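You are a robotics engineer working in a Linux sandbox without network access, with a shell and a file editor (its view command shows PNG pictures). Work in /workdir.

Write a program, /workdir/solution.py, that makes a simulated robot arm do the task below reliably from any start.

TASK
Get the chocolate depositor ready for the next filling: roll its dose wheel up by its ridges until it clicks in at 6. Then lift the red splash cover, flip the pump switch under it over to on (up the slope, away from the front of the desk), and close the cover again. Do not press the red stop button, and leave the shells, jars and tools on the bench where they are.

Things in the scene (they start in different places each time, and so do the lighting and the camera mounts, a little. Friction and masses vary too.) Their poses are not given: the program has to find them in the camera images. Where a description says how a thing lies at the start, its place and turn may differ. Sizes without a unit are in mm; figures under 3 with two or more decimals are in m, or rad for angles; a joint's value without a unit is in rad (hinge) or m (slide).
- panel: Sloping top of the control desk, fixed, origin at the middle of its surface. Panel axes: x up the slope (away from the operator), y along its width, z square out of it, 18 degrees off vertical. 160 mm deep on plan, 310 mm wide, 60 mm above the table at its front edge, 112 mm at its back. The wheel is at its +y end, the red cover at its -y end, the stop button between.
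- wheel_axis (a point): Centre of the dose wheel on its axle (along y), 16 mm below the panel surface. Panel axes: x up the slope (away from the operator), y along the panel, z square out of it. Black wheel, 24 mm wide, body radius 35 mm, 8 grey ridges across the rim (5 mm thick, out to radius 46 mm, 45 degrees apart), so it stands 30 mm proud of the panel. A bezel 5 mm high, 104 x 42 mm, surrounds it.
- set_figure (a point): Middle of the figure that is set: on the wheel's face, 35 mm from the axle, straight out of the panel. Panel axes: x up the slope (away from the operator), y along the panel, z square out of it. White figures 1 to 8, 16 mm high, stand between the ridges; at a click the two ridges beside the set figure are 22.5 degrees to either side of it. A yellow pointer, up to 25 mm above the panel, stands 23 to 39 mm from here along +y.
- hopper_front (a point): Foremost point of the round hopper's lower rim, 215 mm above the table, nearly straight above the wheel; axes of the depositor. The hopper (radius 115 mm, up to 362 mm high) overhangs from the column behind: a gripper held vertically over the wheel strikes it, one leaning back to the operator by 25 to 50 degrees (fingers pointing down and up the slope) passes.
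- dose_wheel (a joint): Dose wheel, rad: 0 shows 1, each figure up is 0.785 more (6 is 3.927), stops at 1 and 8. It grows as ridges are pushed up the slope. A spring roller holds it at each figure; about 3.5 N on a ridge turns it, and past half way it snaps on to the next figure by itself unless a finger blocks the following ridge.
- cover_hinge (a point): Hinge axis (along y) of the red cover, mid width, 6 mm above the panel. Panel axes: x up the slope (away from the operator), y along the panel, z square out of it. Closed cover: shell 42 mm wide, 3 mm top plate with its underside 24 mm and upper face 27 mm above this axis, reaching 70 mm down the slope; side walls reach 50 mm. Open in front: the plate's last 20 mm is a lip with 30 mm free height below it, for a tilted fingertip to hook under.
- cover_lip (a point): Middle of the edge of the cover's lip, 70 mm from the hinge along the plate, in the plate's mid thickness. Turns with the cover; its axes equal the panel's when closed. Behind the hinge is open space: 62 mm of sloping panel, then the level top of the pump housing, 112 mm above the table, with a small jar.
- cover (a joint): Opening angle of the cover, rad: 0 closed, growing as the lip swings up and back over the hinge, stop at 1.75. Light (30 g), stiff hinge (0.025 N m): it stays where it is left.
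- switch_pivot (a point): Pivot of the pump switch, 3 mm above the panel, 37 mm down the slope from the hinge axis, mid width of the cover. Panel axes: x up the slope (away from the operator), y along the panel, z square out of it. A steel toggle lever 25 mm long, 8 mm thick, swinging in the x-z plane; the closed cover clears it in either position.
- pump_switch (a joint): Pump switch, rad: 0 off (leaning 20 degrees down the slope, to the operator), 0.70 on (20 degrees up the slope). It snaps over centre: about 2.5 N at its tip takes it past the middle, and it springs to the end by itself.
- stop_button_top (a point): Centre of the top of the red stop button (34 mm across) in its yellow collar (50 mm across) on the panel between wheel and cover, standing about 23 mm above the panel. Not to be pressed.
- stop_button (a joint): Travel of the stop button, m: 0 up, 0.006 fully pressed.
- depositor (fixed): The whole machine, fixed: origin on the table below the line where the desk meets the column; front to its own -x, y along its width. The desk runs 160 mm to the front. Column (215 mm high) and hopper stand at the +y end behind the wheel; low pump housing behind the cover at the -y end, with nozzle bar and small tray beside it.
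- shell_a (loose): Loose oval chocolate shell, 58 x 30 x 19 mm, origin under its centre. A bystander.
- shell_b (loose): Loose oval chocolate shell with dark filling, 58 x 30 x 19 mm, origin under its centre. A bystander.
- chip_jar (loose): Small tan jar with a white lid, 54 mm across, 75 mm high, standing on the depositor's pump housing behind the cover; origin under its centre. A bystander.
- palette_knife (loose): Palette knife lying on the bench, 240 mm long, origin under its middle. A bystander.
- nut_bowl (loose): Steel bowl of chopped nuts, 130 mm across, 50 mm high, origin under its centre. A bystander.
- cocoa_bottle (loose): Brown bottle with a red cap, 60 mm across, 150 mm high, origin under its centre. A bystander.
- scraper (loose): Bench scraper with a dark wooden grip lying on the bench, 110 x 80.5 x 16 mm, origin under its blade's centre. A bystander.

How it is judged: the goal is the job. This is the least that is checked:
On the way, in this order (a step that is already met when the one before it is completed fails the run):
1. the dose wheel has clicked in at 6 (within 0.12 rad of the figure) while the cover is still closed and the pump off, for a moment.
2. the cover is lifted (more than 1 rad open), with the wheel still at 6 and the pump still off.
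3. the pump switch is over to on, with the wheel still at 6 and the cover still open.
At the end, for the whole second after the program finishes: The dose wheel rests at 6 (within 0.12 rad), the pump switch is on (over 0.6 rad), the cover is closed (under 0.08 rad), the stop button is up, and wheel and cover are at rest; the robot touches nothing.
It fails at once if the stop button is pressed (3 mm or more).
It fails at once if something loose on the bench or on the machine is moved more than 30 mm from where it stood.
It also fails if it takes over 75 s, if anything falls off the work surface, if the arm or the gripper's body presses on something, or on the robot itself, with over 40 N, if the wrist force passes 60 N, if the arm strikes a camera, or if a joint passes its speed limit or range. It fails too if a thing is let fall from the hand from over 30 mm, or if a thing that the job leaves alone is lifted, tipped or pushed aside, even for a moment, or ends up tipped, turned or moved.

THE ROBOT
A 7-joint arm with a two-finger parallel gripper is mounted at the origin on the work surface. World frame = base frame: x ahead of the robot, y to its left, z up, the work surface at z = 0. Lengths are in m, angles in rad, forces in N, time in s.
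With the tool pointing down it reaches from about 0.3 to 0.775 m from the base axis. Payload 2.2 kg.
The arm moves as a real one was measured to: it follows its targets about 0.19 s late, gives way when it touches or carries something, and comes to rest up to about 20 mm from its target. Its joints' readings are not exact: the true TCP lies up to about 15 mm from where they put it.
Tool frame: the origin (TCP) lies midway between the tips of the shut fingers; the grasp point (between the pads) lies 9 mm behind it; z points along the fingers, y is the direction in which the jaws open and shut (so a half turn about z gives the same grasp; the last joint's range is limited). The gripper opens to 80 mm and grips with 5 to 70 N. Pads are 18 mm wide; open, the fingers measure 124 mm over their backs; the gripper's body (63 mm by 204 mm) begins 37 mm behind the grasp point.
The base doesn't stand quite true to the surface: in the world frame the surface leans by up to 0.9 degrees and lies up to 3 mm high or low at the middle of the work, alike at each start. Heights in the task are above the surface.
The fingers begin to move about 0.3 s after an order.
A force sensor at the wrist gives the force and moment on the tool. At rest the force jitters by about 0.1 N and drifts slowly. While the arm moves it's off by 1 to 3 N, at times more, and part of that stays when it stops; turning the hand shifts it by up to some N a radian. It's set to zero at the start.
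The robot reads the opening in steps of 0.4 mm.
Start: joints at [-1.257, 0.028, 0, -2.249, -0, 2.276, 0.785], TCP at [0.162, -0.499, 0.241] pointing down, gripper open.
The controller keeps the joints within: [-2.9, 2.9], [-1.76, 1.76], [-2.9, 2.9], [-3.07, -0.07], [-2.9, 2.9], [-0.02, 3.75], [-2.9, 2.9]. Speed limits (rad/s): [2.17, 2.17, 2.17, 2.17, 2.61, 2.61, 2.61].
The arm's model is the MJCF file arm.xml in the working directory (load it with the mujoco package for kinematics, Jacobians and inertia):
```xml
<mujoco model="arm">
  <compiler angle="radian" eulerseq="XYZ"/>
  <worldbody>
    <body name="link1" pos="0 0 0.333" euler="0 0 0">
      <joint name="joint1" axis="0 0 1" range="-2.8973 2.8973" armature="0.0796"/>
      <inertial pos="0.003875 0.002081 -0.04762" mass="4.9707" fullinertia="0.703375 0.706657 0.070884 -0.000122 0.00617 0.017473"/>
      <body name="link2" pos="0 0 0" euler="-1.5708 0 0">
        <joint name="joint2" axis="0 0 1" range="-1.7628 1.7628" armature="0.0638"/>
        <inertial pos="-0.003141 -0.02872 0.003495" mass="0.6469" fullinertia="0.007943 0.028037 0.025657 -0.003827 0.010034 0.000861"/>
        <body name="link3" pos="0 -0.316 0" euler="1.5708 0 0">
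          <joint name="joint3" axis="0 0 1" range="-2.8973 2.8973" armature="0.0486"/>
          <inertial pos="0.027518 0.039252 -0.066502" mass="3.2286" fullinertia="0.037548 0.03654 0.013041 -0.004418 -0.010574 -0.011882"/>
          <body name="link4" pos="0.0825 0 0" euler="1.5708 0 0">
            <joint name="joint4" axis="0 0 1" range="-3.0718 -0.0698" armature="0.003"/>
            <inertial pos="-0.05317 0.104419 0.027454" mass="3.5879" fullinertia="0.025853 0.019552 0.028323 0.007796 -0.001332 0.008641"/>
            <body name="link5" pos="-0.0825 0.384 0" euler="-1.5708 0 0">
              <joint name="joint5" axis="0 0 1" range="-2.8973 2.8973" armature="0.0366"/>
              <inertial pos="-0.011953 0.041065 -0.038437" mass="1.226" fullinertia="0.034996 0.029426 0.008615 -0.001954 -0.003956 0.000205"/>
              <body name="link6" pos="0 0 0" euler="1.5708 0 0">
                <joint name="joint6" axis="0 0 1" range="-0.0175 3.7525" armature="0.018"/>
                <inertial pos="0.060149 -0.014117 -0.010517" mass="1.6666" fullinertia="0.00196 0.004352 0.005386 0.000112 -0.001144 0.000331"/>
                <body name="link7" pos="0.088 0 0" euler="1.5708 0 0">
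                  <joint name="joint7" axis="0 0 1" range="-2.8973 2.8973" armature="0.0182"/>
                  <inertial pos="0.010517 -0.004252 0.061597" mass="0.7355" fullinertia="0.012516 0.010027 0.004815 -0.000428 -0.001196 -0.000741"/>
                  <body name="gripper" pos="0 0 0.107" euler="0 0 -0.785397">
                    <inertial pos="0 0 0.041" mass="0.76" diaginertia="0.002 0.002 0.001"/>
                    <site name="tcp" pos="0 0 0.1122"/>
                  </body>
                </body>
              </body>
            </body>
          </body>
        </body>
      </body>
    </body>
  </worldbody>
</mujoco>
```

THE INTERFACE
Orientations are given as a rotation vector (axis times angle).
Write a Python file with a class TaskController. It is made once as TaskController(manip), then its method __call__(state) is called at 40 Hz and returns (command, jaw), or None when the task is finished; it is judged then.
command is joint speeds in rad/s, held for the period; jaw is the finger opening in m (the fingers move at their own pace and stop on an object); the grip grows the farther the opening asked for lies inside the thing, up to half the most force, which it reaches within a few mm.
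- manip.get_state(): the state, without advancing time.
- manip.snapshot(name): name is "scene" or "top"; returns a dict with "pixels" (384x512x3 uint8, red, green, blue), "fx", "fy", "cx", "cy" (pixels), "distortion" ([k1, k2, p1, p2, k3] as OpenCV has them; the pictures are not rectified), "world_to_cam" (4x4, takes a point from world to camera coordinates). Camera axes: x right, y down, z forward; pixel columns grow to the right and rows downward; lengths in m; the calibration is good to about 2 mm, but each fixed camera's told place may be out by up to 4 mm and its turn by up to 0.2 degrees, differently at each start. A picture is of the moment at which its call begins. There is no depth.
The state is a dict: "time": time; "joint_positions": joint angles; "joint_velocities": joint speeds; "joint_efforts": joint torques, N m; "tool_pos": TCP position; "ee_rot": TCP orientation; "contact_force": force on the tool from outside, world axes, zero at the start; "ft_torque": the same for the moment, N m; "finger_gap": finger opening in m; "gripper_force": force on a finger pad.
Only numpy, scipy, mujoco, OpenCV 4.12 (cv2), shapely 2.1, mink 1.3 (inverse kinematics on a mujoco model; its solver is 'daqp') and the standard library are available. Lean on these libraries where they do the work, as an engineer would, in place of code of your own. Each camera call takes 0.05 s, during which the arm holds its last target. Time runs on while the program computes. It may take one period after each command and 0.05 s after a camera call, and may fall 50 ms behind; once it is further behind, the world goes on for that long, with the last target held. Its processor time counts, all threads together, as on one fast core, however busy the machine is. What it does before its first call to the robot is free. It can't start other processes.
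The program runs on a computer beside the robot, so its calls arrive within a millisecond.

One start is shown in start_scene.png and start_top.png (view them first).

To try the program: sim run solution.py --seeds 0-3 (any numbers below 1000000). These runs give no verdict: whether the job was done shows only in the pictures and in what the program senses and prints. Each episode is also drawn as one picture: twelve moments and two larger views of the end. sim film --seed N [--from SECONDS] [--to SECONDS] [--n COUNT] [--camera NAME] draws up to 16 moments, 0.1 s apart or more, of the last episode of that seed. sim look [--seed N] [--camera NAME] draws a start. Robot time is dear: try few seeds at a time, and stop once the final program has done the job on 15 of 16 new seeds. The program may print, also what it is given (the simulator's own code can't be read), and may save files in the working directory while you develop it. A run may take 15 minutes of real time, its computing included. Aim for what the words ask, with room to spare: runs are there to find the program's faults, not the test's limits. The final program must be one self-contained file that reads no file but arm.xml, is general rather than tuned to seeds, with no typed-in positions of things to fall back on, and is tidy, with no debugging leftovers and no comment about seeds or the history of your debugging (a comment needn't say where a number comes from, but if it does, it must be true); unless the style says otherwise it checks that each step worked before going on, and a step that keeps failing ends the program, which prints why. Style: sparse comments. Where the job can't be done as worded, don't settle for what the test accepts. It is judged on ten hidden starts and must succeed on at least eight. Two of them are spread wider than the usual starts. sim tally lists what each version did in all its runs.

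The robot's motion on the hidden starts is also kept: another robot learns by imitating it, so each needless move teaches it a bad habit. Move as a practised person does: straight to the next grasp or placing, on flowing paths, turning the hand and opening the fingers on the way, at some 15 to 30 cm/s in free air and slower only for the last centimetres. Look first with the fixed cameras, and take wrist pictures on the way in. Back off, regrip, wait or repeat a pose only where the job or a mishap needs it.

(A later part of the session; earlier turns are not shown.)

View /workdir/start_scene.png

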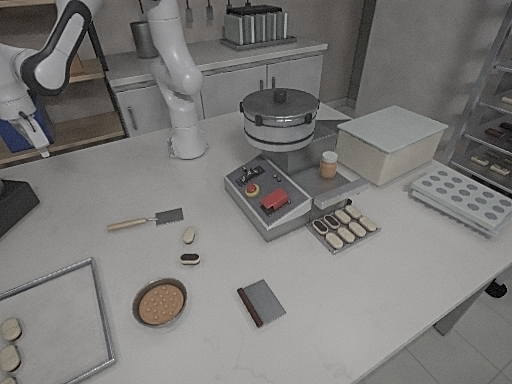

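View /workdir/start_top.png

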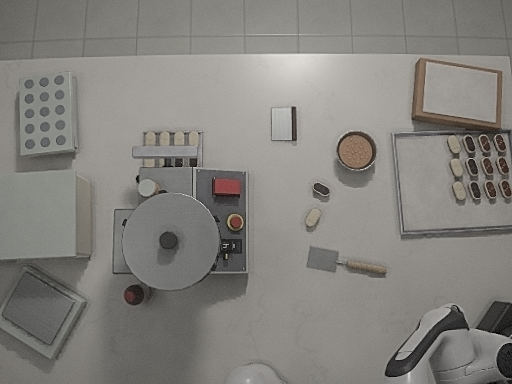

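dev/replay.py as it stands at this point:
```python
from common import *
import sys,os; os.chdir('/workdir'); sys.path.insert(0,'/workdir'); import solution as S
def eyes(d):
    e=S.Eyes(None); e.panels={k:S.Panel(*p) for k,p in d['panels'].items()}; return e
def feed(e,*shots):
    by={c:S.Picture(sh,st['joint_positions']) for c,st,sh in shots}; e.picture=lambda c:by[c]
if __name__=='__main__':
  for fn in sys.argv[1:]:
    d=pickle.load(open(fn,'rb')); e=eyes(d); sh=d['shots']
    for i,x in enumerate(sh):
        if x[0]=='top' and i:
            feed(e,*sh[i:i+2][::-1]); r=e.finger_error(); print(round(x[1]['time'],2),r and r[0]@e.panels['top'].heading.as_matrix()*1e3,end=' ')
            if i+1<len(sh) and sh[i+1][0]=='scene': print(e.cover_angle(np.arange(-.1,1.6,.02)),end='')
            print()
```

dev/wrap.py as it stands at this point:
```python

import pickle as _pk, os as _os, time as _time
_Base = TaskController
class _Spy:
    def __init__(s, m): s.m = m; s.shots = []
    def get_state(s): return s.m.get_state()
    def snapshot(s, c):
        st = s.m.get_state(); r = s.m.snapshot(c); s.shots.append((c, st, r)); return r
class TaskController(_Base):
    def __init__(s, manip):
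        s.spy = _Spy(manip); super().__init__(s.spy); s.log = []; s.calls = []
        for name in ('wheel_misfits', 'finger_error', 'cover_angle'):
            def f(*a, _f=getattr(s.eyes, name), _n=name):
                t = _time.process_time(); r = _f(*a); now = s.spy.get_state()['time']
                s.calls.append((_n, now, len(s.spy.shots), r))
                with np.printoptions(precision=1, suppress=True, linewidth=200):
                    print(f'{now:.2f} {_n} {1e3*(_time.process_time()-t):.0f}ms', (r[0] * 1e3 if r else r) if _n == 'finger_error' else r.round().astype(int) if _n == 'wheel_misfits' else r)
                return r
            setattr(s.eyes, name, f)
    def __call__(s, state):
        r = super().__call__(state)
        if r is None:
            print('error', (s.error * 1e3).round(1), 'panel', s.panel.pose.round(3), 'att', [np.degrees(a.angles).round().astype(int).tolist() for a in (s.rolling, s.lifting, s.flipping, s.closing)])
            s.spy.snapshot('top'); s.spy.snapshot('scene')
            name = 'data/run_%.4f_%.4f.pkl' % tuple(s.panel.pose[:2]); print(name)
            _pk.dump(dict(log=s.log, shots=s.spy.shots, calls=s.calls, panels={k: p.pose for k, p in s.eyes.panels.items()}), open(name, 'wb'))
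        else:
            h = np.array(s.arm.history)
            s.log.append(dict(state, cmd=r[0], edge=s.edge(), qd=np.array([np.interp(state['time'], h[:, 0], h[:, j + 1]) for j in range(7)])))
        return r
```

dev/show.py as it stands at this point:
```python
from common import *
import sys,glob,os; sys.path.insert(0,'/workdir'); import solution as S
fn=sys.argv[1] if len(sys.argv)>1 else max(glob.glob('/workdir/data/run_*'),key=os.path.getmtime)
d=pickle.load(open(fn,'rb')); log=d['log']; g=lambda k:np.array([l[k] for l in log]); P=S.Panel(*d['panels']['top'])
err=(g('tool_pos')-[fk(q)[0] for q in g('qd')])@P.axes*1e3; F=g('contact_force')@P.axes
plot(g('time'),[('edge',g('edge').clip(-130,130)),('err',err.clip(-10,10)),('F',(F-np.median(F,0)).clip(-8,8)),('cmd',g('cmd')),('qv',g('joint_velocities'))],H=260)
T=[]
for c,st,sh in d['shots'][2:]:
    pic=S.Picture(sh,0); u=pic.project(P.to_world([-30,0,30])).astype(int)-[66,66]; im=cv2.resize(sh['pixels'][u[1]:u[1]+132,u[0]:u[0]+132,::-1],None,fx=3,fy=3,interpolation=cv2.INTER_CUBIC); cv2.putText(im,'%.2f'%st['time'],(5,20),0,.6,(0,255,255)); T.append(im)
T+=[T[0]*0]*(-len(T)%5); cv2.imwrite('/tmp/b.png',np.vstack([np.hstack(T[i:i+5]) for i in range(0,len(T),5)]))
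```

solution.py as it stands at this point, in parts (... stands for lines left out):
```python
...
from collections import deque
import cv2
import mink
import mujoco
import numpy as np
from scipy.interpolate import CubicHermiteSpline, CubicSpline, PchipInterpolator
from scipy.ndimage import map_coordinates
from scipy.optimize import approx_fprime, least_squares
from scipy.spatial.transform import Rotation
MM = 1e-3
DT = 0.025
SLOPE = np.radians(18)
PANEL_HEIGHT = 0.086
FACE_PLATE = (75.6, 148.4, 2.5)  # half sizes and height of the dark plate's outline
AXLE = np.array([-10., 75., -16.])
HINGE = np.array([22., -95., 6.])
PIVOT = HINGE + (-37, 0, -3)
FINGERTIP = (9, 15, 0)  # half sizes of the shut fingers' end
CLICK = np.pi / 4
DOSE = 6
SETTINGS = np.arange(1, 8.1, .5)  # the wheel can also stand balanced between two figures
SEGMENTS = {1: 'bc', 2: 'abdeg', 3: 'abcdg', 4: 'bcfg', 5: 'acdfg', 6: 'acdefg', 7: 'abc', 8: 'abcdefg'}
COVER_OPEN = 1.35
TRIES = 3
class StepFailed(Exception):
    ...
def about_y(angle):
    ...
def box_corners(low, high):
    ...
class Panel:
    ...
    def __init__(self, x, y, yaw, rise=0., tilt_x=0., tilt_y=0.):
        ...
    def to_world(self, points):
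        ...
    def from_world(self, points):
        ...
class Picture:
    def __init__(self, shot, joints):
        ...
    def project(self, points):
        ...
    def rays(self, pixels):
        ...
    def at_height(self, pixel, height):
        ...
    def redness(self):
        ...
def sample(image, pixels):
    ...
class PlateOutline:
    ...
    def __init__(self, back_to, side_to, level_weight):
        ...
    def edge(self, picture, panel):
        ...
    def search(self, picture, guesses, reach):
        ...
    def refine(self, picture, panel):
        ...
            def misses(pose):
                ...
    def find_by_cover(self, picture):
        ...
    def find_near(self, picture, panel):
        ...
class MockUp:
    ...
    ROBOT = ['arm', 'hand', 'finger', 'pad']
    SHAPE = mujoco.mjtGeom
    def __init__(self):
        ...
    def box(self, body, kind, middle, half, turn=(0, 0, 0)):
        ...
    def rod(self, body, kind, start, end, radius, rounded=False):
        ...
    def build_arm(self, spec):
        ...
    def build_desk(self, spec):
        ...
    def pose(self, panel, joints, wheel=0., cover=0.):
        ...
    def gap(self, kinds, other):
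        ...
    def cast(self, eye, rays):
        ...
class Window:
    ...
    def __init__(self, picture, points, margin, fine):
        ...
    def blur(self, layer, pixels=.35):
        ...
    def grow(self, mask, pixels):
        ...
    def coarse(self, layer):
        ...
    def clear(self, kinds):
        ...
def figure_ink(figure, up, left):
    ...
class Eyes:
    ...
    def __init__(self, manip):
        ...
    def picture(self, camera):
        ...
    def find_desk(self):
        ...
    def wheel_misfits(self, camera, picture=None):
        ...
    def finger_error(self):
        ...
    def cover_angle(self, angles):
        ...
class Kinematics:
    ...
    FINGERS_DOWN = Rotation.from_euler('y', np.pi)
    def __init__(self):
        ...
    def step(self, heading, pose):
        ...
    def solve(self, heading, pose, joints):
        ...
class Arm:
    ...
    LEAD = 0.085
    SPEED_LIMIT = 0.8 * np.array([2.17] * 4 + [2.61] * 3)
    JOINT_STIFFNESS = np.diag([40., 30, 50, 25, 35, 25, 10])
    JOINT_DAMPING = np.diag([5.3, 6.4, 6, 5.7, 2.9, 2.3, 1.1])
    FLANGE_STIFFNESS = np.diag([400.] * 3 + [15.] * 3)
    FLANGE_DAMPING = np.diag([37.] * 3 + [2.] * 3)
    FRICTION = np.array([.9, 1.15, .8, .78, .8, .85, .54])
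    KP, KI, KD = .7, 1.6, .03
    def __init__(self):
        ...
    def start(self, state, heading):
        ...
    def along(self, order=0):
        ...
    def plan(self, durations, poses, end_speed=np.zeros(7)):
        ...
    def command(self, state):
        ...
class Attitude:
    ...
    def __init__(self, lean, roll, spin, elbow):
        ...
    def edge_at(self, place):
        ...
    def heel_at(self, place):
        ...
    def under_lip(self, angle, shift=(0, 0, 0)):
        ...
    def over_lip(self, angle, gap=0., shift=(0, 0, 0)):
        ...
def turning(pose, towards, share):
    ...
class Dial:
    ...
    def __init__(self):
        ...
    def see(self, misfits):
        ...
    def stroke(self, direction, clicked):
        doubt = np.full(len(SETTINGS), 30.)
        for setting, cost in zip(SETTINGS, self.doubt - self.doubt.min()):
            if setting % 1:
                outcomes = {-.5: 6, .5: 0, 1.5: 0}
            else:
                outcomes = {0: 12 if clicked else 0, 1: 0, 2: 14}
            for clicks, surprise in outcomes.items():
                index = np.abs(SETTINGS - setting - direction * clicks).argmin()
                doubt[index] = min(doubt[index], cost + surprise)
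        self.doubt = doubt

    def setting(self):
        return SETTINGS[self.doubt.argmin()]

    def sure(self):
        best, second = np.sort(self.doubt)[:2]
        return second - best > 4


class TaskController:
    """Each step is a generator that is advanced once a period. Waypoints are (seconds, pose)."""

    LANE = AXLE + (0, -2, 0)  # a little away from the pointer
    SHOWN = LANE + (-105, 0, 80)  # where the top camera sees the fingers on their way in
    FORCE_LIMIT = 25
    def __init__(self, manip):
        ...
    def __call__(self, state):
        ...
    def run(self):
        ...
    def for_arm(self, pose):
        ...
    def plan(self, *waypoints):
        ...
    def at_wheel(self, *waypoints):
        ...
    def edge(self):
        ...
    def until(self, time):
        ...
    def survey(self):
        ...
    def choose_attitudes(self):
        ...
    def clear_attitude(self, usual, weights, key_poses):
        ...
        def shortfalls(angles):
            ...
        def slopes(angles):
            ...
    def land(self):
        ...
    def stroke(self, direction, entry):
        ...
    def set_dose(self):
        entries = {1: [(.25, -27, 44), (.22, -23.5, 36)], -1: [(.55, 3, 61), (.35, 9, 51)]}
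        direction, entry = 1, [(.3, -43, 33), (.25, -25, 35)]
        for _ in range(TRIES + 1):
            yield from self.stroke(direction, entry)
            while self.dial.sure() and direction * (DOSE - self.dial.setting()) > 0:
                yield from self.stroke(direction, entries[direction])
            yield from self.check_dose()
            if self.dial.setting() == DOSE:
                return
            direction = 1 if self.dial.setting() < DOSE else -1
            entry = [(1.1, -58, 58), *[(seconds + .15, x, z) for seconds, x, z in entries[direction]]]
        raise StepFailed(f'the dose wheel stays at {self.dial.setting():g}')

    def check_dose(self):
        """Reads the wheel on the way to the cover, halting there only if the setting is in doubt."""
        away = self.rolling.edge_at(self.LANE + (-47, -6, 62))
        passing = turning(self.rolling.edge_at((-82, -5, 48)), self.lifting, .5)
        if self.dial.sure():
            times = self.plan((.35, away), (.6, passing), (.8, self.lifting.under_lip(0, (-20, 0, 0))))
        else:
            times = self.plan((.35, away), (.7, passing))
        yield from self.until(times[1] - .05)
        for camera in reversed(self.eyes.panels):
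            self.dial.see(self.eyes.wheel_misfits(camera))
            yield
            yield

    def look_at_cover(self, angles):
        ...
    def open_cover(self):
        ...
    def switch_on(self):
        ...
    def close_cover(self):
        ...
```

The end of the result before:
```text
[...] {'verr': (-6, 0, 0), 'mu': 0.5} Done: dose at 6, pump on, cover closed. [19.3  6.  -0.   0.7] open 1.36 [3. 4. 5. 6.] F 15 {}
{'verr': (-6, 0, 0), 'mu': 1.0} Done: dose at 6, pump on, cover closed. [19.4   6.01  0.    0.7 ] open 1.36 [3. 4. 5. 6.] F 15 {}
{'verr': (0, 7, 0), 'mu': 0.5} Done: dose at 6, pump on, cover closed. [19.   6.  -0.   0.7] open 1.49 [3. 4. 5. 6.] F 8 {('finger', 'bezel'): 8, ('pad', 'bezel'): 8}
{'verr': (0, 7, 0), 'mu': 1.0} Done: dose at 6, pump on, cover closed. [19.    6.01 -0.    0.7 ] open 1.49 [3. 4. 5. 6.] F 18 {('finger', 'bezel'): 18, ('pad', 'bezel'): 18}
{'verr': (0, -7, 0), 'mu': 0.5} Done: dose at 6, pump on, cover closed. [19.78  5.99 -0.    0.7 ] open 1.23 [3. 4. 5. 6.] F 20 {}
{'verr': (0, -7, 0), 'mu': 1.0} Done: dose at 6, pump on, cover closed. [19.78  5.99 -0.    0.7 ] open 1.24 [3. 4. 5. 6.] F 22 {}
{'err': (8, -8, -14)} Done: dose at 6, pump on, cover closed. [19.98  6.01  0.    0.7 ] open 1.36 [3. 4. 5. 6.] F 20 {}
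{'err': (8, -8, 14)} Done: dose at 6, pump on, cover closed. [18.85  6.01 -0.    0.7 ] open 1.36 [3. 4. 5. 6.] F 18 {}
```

```bash
cd /workdir; python - <<'E'
s=open('solution.py').read()
s=s.replace("{-.5: 6, .5: 0, 1.5: 0}","{-.5: 8, .5: 5, 1.5: 0}")
s=s.replace('''    def sure(self):
        best, second = np.sort(self.doubt)[:2]
        return second - best > 4
''','''    def plausible(self):
        return SETTINGS[self.doubt < self.doubt.min() + 4]
''').replace("while self.dial.sure() and direction * (DOSE - self.dial.setting()) > 0:","while np.all(direction * (DOSE - self.dial.plausible()) > 0):").replace("if self.dial.sure():","if np.all(self.dial.plausible() == DOSE):")
open('solution.py','w').write(s)
w=open('dev/wrap.py').read()
w=w.replace("        r = super().__call__(state)\n","""        r = super().__call__(state)
        if s.cover and s.cover > 1 and hasattr(s, 'closing_t') and not hasattr(s, 'seen') and s.edge()[0] > 45:
            s.seen = s.spy.snapshot('scene')
""").replace("    def __call__(s, state):","""    def close_cover(s):
        s.closing_t = s.state['time']; yield from super().close_cover()
    def __call__(s, state):""")
open('dev/wrap.py','w').write(w)
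E
cat > dev/diag.py <<'E'
from replay import *
import glob
fs=sorted(glob.glob('data/run_*'),key=os.path.getmtime)[-int(sys.argv[1]):]; T=[]
for fn in fs:
    d=pickle.load(open(fn,'rb')); log=d['log']; g=lambda k:np.array([l[k] for l in log]); P=S.Panel(*d['panels']['top']); t=g('time'); E=g('edge'); F=g('contact_force')@P.axes
    from scipy.ndimage import median_filter
    Fx=median_filter(F[:,0],3)-median_filter(F[:,0],101); on=(Fx<-2.2); ev=[i for i in range(120,len(t)-3) if on[i:i+3].all() and not on[i-4:i].any()]
    print(fn,'T %.1f'%t[-1],' '.join('(%.1f: %.0f %.0f %.0f)'%(t[i],*E[i]) for i in ev))
    sc=[x for x in d['shots'] if x[0]=='scene']; tp=[x for x in d['shots'] if x[0]=='top']; Ps=S.Panel(*d['panels']['scene']); row=[]
    for x,PP,c,k in [(tp[-1],P,S.AXLE+(0,0,30),1.3),(tp[-3],P,S.PIVOT+(10,0,15),1.5),(sc[-4],Ps,S.PIVOT+(10,0,25),2),(sc[-3],Ps,S.PIVOT+(10,0,25),2),(sc[-1],Ps,S.PIVOT+(10,0,25),1.5)]:
        pic=S.Picture(x[2],0); u=pic.project(PP.to_world(c)).astype(int)-20; im=cv2.resize((x[2]['pixels'][u[1]:u[1]+40,u[0]:u[0]+40,::-1]*float(k)).clip(0,255).astype('uint8'),None,fx=8,fy=8,interpolation=cv2.INTER_CUBIC)
        if len(row) in (1,2,3):
          for a,col in ((-.35,(0,0,255)),(.35,(0,255,0))): cv2.circle(im,tuple(((pic.project(PP.to_world(S.PIVOT+S.about_y(a)@(0,0,23)))-u+.5)*8).astype(int)),14,col,1)
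        row.append(im)
    T.append(np.hstack(row))
cv2.imwrite('/tmp/c.png',np.vstack(T))
E
cat solution.py dev/wrap.py > dev/try.py; sim run dev/try.py --seeds 3-6; cd dev; python diag.py 4
```

View /tmp/c.png

```text
seed 3: ran (20.7 s)
  peaks (forces smoothed over 0.04 s; joint_speed as a share of its limit): {'wrist_N': 10.56, 'joint_speed': 0.34}
  printed:
    0.12 wheel_misfits 9ms [0 0 0 0 0 0 0 0 0 0 0 0 0 0 0]
    0.15 wheel_misfits 28ms [55 26 53  0 56 18 53 20 52 13 56 31 54 13 56]
    2.77 finger_error 43ms [0.9 1.9 0. ]
    10.43 wheel_misfits 36ms [68 75 39 75 47 81 57 72 30 74  0 79 64 76 19]
    10.53 wheel_misfits 25ms [0 0 0 0 0 0 0 0 0 0 0 0 0 0 0]
    13.70 cover_angle 126ms 1.3999999999999997
    19.30 cover_angle 74ms -0.03
    Done: dose at 6, pump on, cover closed.
    error [0.6 2.2 2.5] panel [ 0.606 -0.011  1.796 -0.     0.     0.   ] att [[-50, 0, 0, 0], [-47, -2, 5, 0], [-46, 0, 5, 0], [-46, 0, 26, 0]]
    data/run_0.6059_-0.0113.pkl
seed 4: ran (25.65 s)
  peaks (forces smoothed over 0.04 s; joint_speed as a share of its limit): {'wrist_N': 11.0, 'joint_speed': 0.3}
  printed:
    0.12 wheel_misfits 25ms [37 50 33 50  0 57 37 50 16 50 31 50 35 50 33]
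    0.15 wheel_misfits 23ms [11 41 10 38  0 39 13 40 12 39  9 35 11 40 13]
    2.65 finger_error 45ms [ 6.6  0.  -0. ]
    10.12 wheel_misfits 29ms [36 64 22 61 21 64 26 63  6 63  0 60 34 64 17]
    10.22 wheel_misfits 33ms [71 78 41 78 39 81 54 78 26 78  0 78 70 78  5]
    13.40 cover_angle 93ms 1.3249999999999997
    19.15 cover_angle 66ms 0.09
    21.70 cover_angle 81ms 0.09
    24.25 cover_angle 85ms 0.09
    Stopped: the cover will not close.
    error [6.4 0.3 6.9] panel [ 0.512  0.028  1.108 -0.006  0.     0.   ] att [[-50, 0, 0, 0], [-48, 0, 5, 0], [-46, 0, 5, 0], [-46, 0, 26, 0]]
    data/run_0.5120_0.0282.pkl
seed 5: ran (18.82 s, 0.05 s of it while the program computed)
  peaks (forces smoothed over 0.04 s; joint_speed as a share of its limit): {'wrist_N': 9.78, 'joint_speed': 0.26}
  printed:
    0.17 wheel_misfits 10ms [0 0 0 0 0 0 0 0 0 0 0 0 0 0 0]
    0.20 wheel_misfits 27ms [34 81 45 81 47 85  0 85 43 82 58 82 30 82 56]
    2.62 finger_error 43ms [ 3.8 -2.  -0. ]
    8.43 wheel_misfits 39ms [55 72 34 73 38 76 44 74 22 73  0 73 52 73 21]
    8.53 wheel_misfits 16ms [0 0 0 0 0 0 0 0 0 0 0 0 0 0 0]
    11.70 cover_angle 66ms 1.3249999999999997
    17.43 cover_angle 130ms 0.03
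    Done: dose at 6, pump on, cover closed.
    error [ 3.2 -1.3  6.3] panel [ 0.529 -0.008  1.693 -0.005  0.     0.   ] att [[-50, 0, 0, 0], [-48, 0, 5, 0], [-46, 0, 5, 0], [-46, 0, 26, 0]]
    data/run_0.5290_-0.0080.pkl
seed 6: ran (19.5 s)
  peaks (forces smoothed over 0.04 s; joint_speed as a share of its limit): {'wrist_N': 10.87, 'joint_speed': 0.26}
  printed:
    0.12 wheel_misfits 20ms [48 67 51 61 46 61  0 67 35 61 49 60 41 68 49]
    0.15 wheel_misfits 25ms [11 39  7 40  6 60  0 40  2 40  9 40  5 40 10]
    2.88 finger_error 50ms None
    3.08 finger_error 42ms [4.7 2.  0. ]
    9.10 wheel_misfits 50ms [18 62  7 62  9 63 12 62  6 62  0 62 15 62  2]
    9.20 wheel_misfits 44ms [91 82 56 81 59 82 73 81 26 81  0 81 89 82 33]
    12.38 cover_angle 72ms 1.3249999999999997
    18.10 cover_angle 98ms 0.03
    Done: dose at 6, pump on, cover closed.
    error [4.7 1.9 1.2] panel [ 0.503  0.121  1.62  -0.    -0.     0.   ] att [[-50, 0, 0, 0], [-48, 0, 5, 0], [-46, 0, 5, 0], [-46, 0, 26, 0]]
    data/run_0.5030_0.1212.pkl
seed 3 drawn, picture: /workdir/pics/film_22_3.png
seed 4 drawn, picture: /workdir/pics/film_22_4.png
seed 5 drawn, picture: /workdir/pics/film_22_5.png
seed 6 drawn, picture: /workdir/pics/film_22_6.png
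4 run
data/run_0.5290_-0.0080.pkl T 17.3 (4.8: -27 72 19) (6.5: -28 72 19) (12.6: -24 -96 20)
data/run_0.5030_0.1212.pkl T 18.0 (5.5: -27 73 19) (7.2: -27 72 19) (13.2: -24 -96 20)
data/run_0.6059_-0.0113.pkl T 19.2 (5.1: -29 72 28) (6.8: -27 72 17) (8.5: -28 72 19) (14.5: -25 -96 21)
data/run_0.5120_0.0282.pkl T 24.1 (4.8: -27 73 19) (6.5: -27 73 19) (8.2: -27 73 19) (14.3: -23 -95 19)
```

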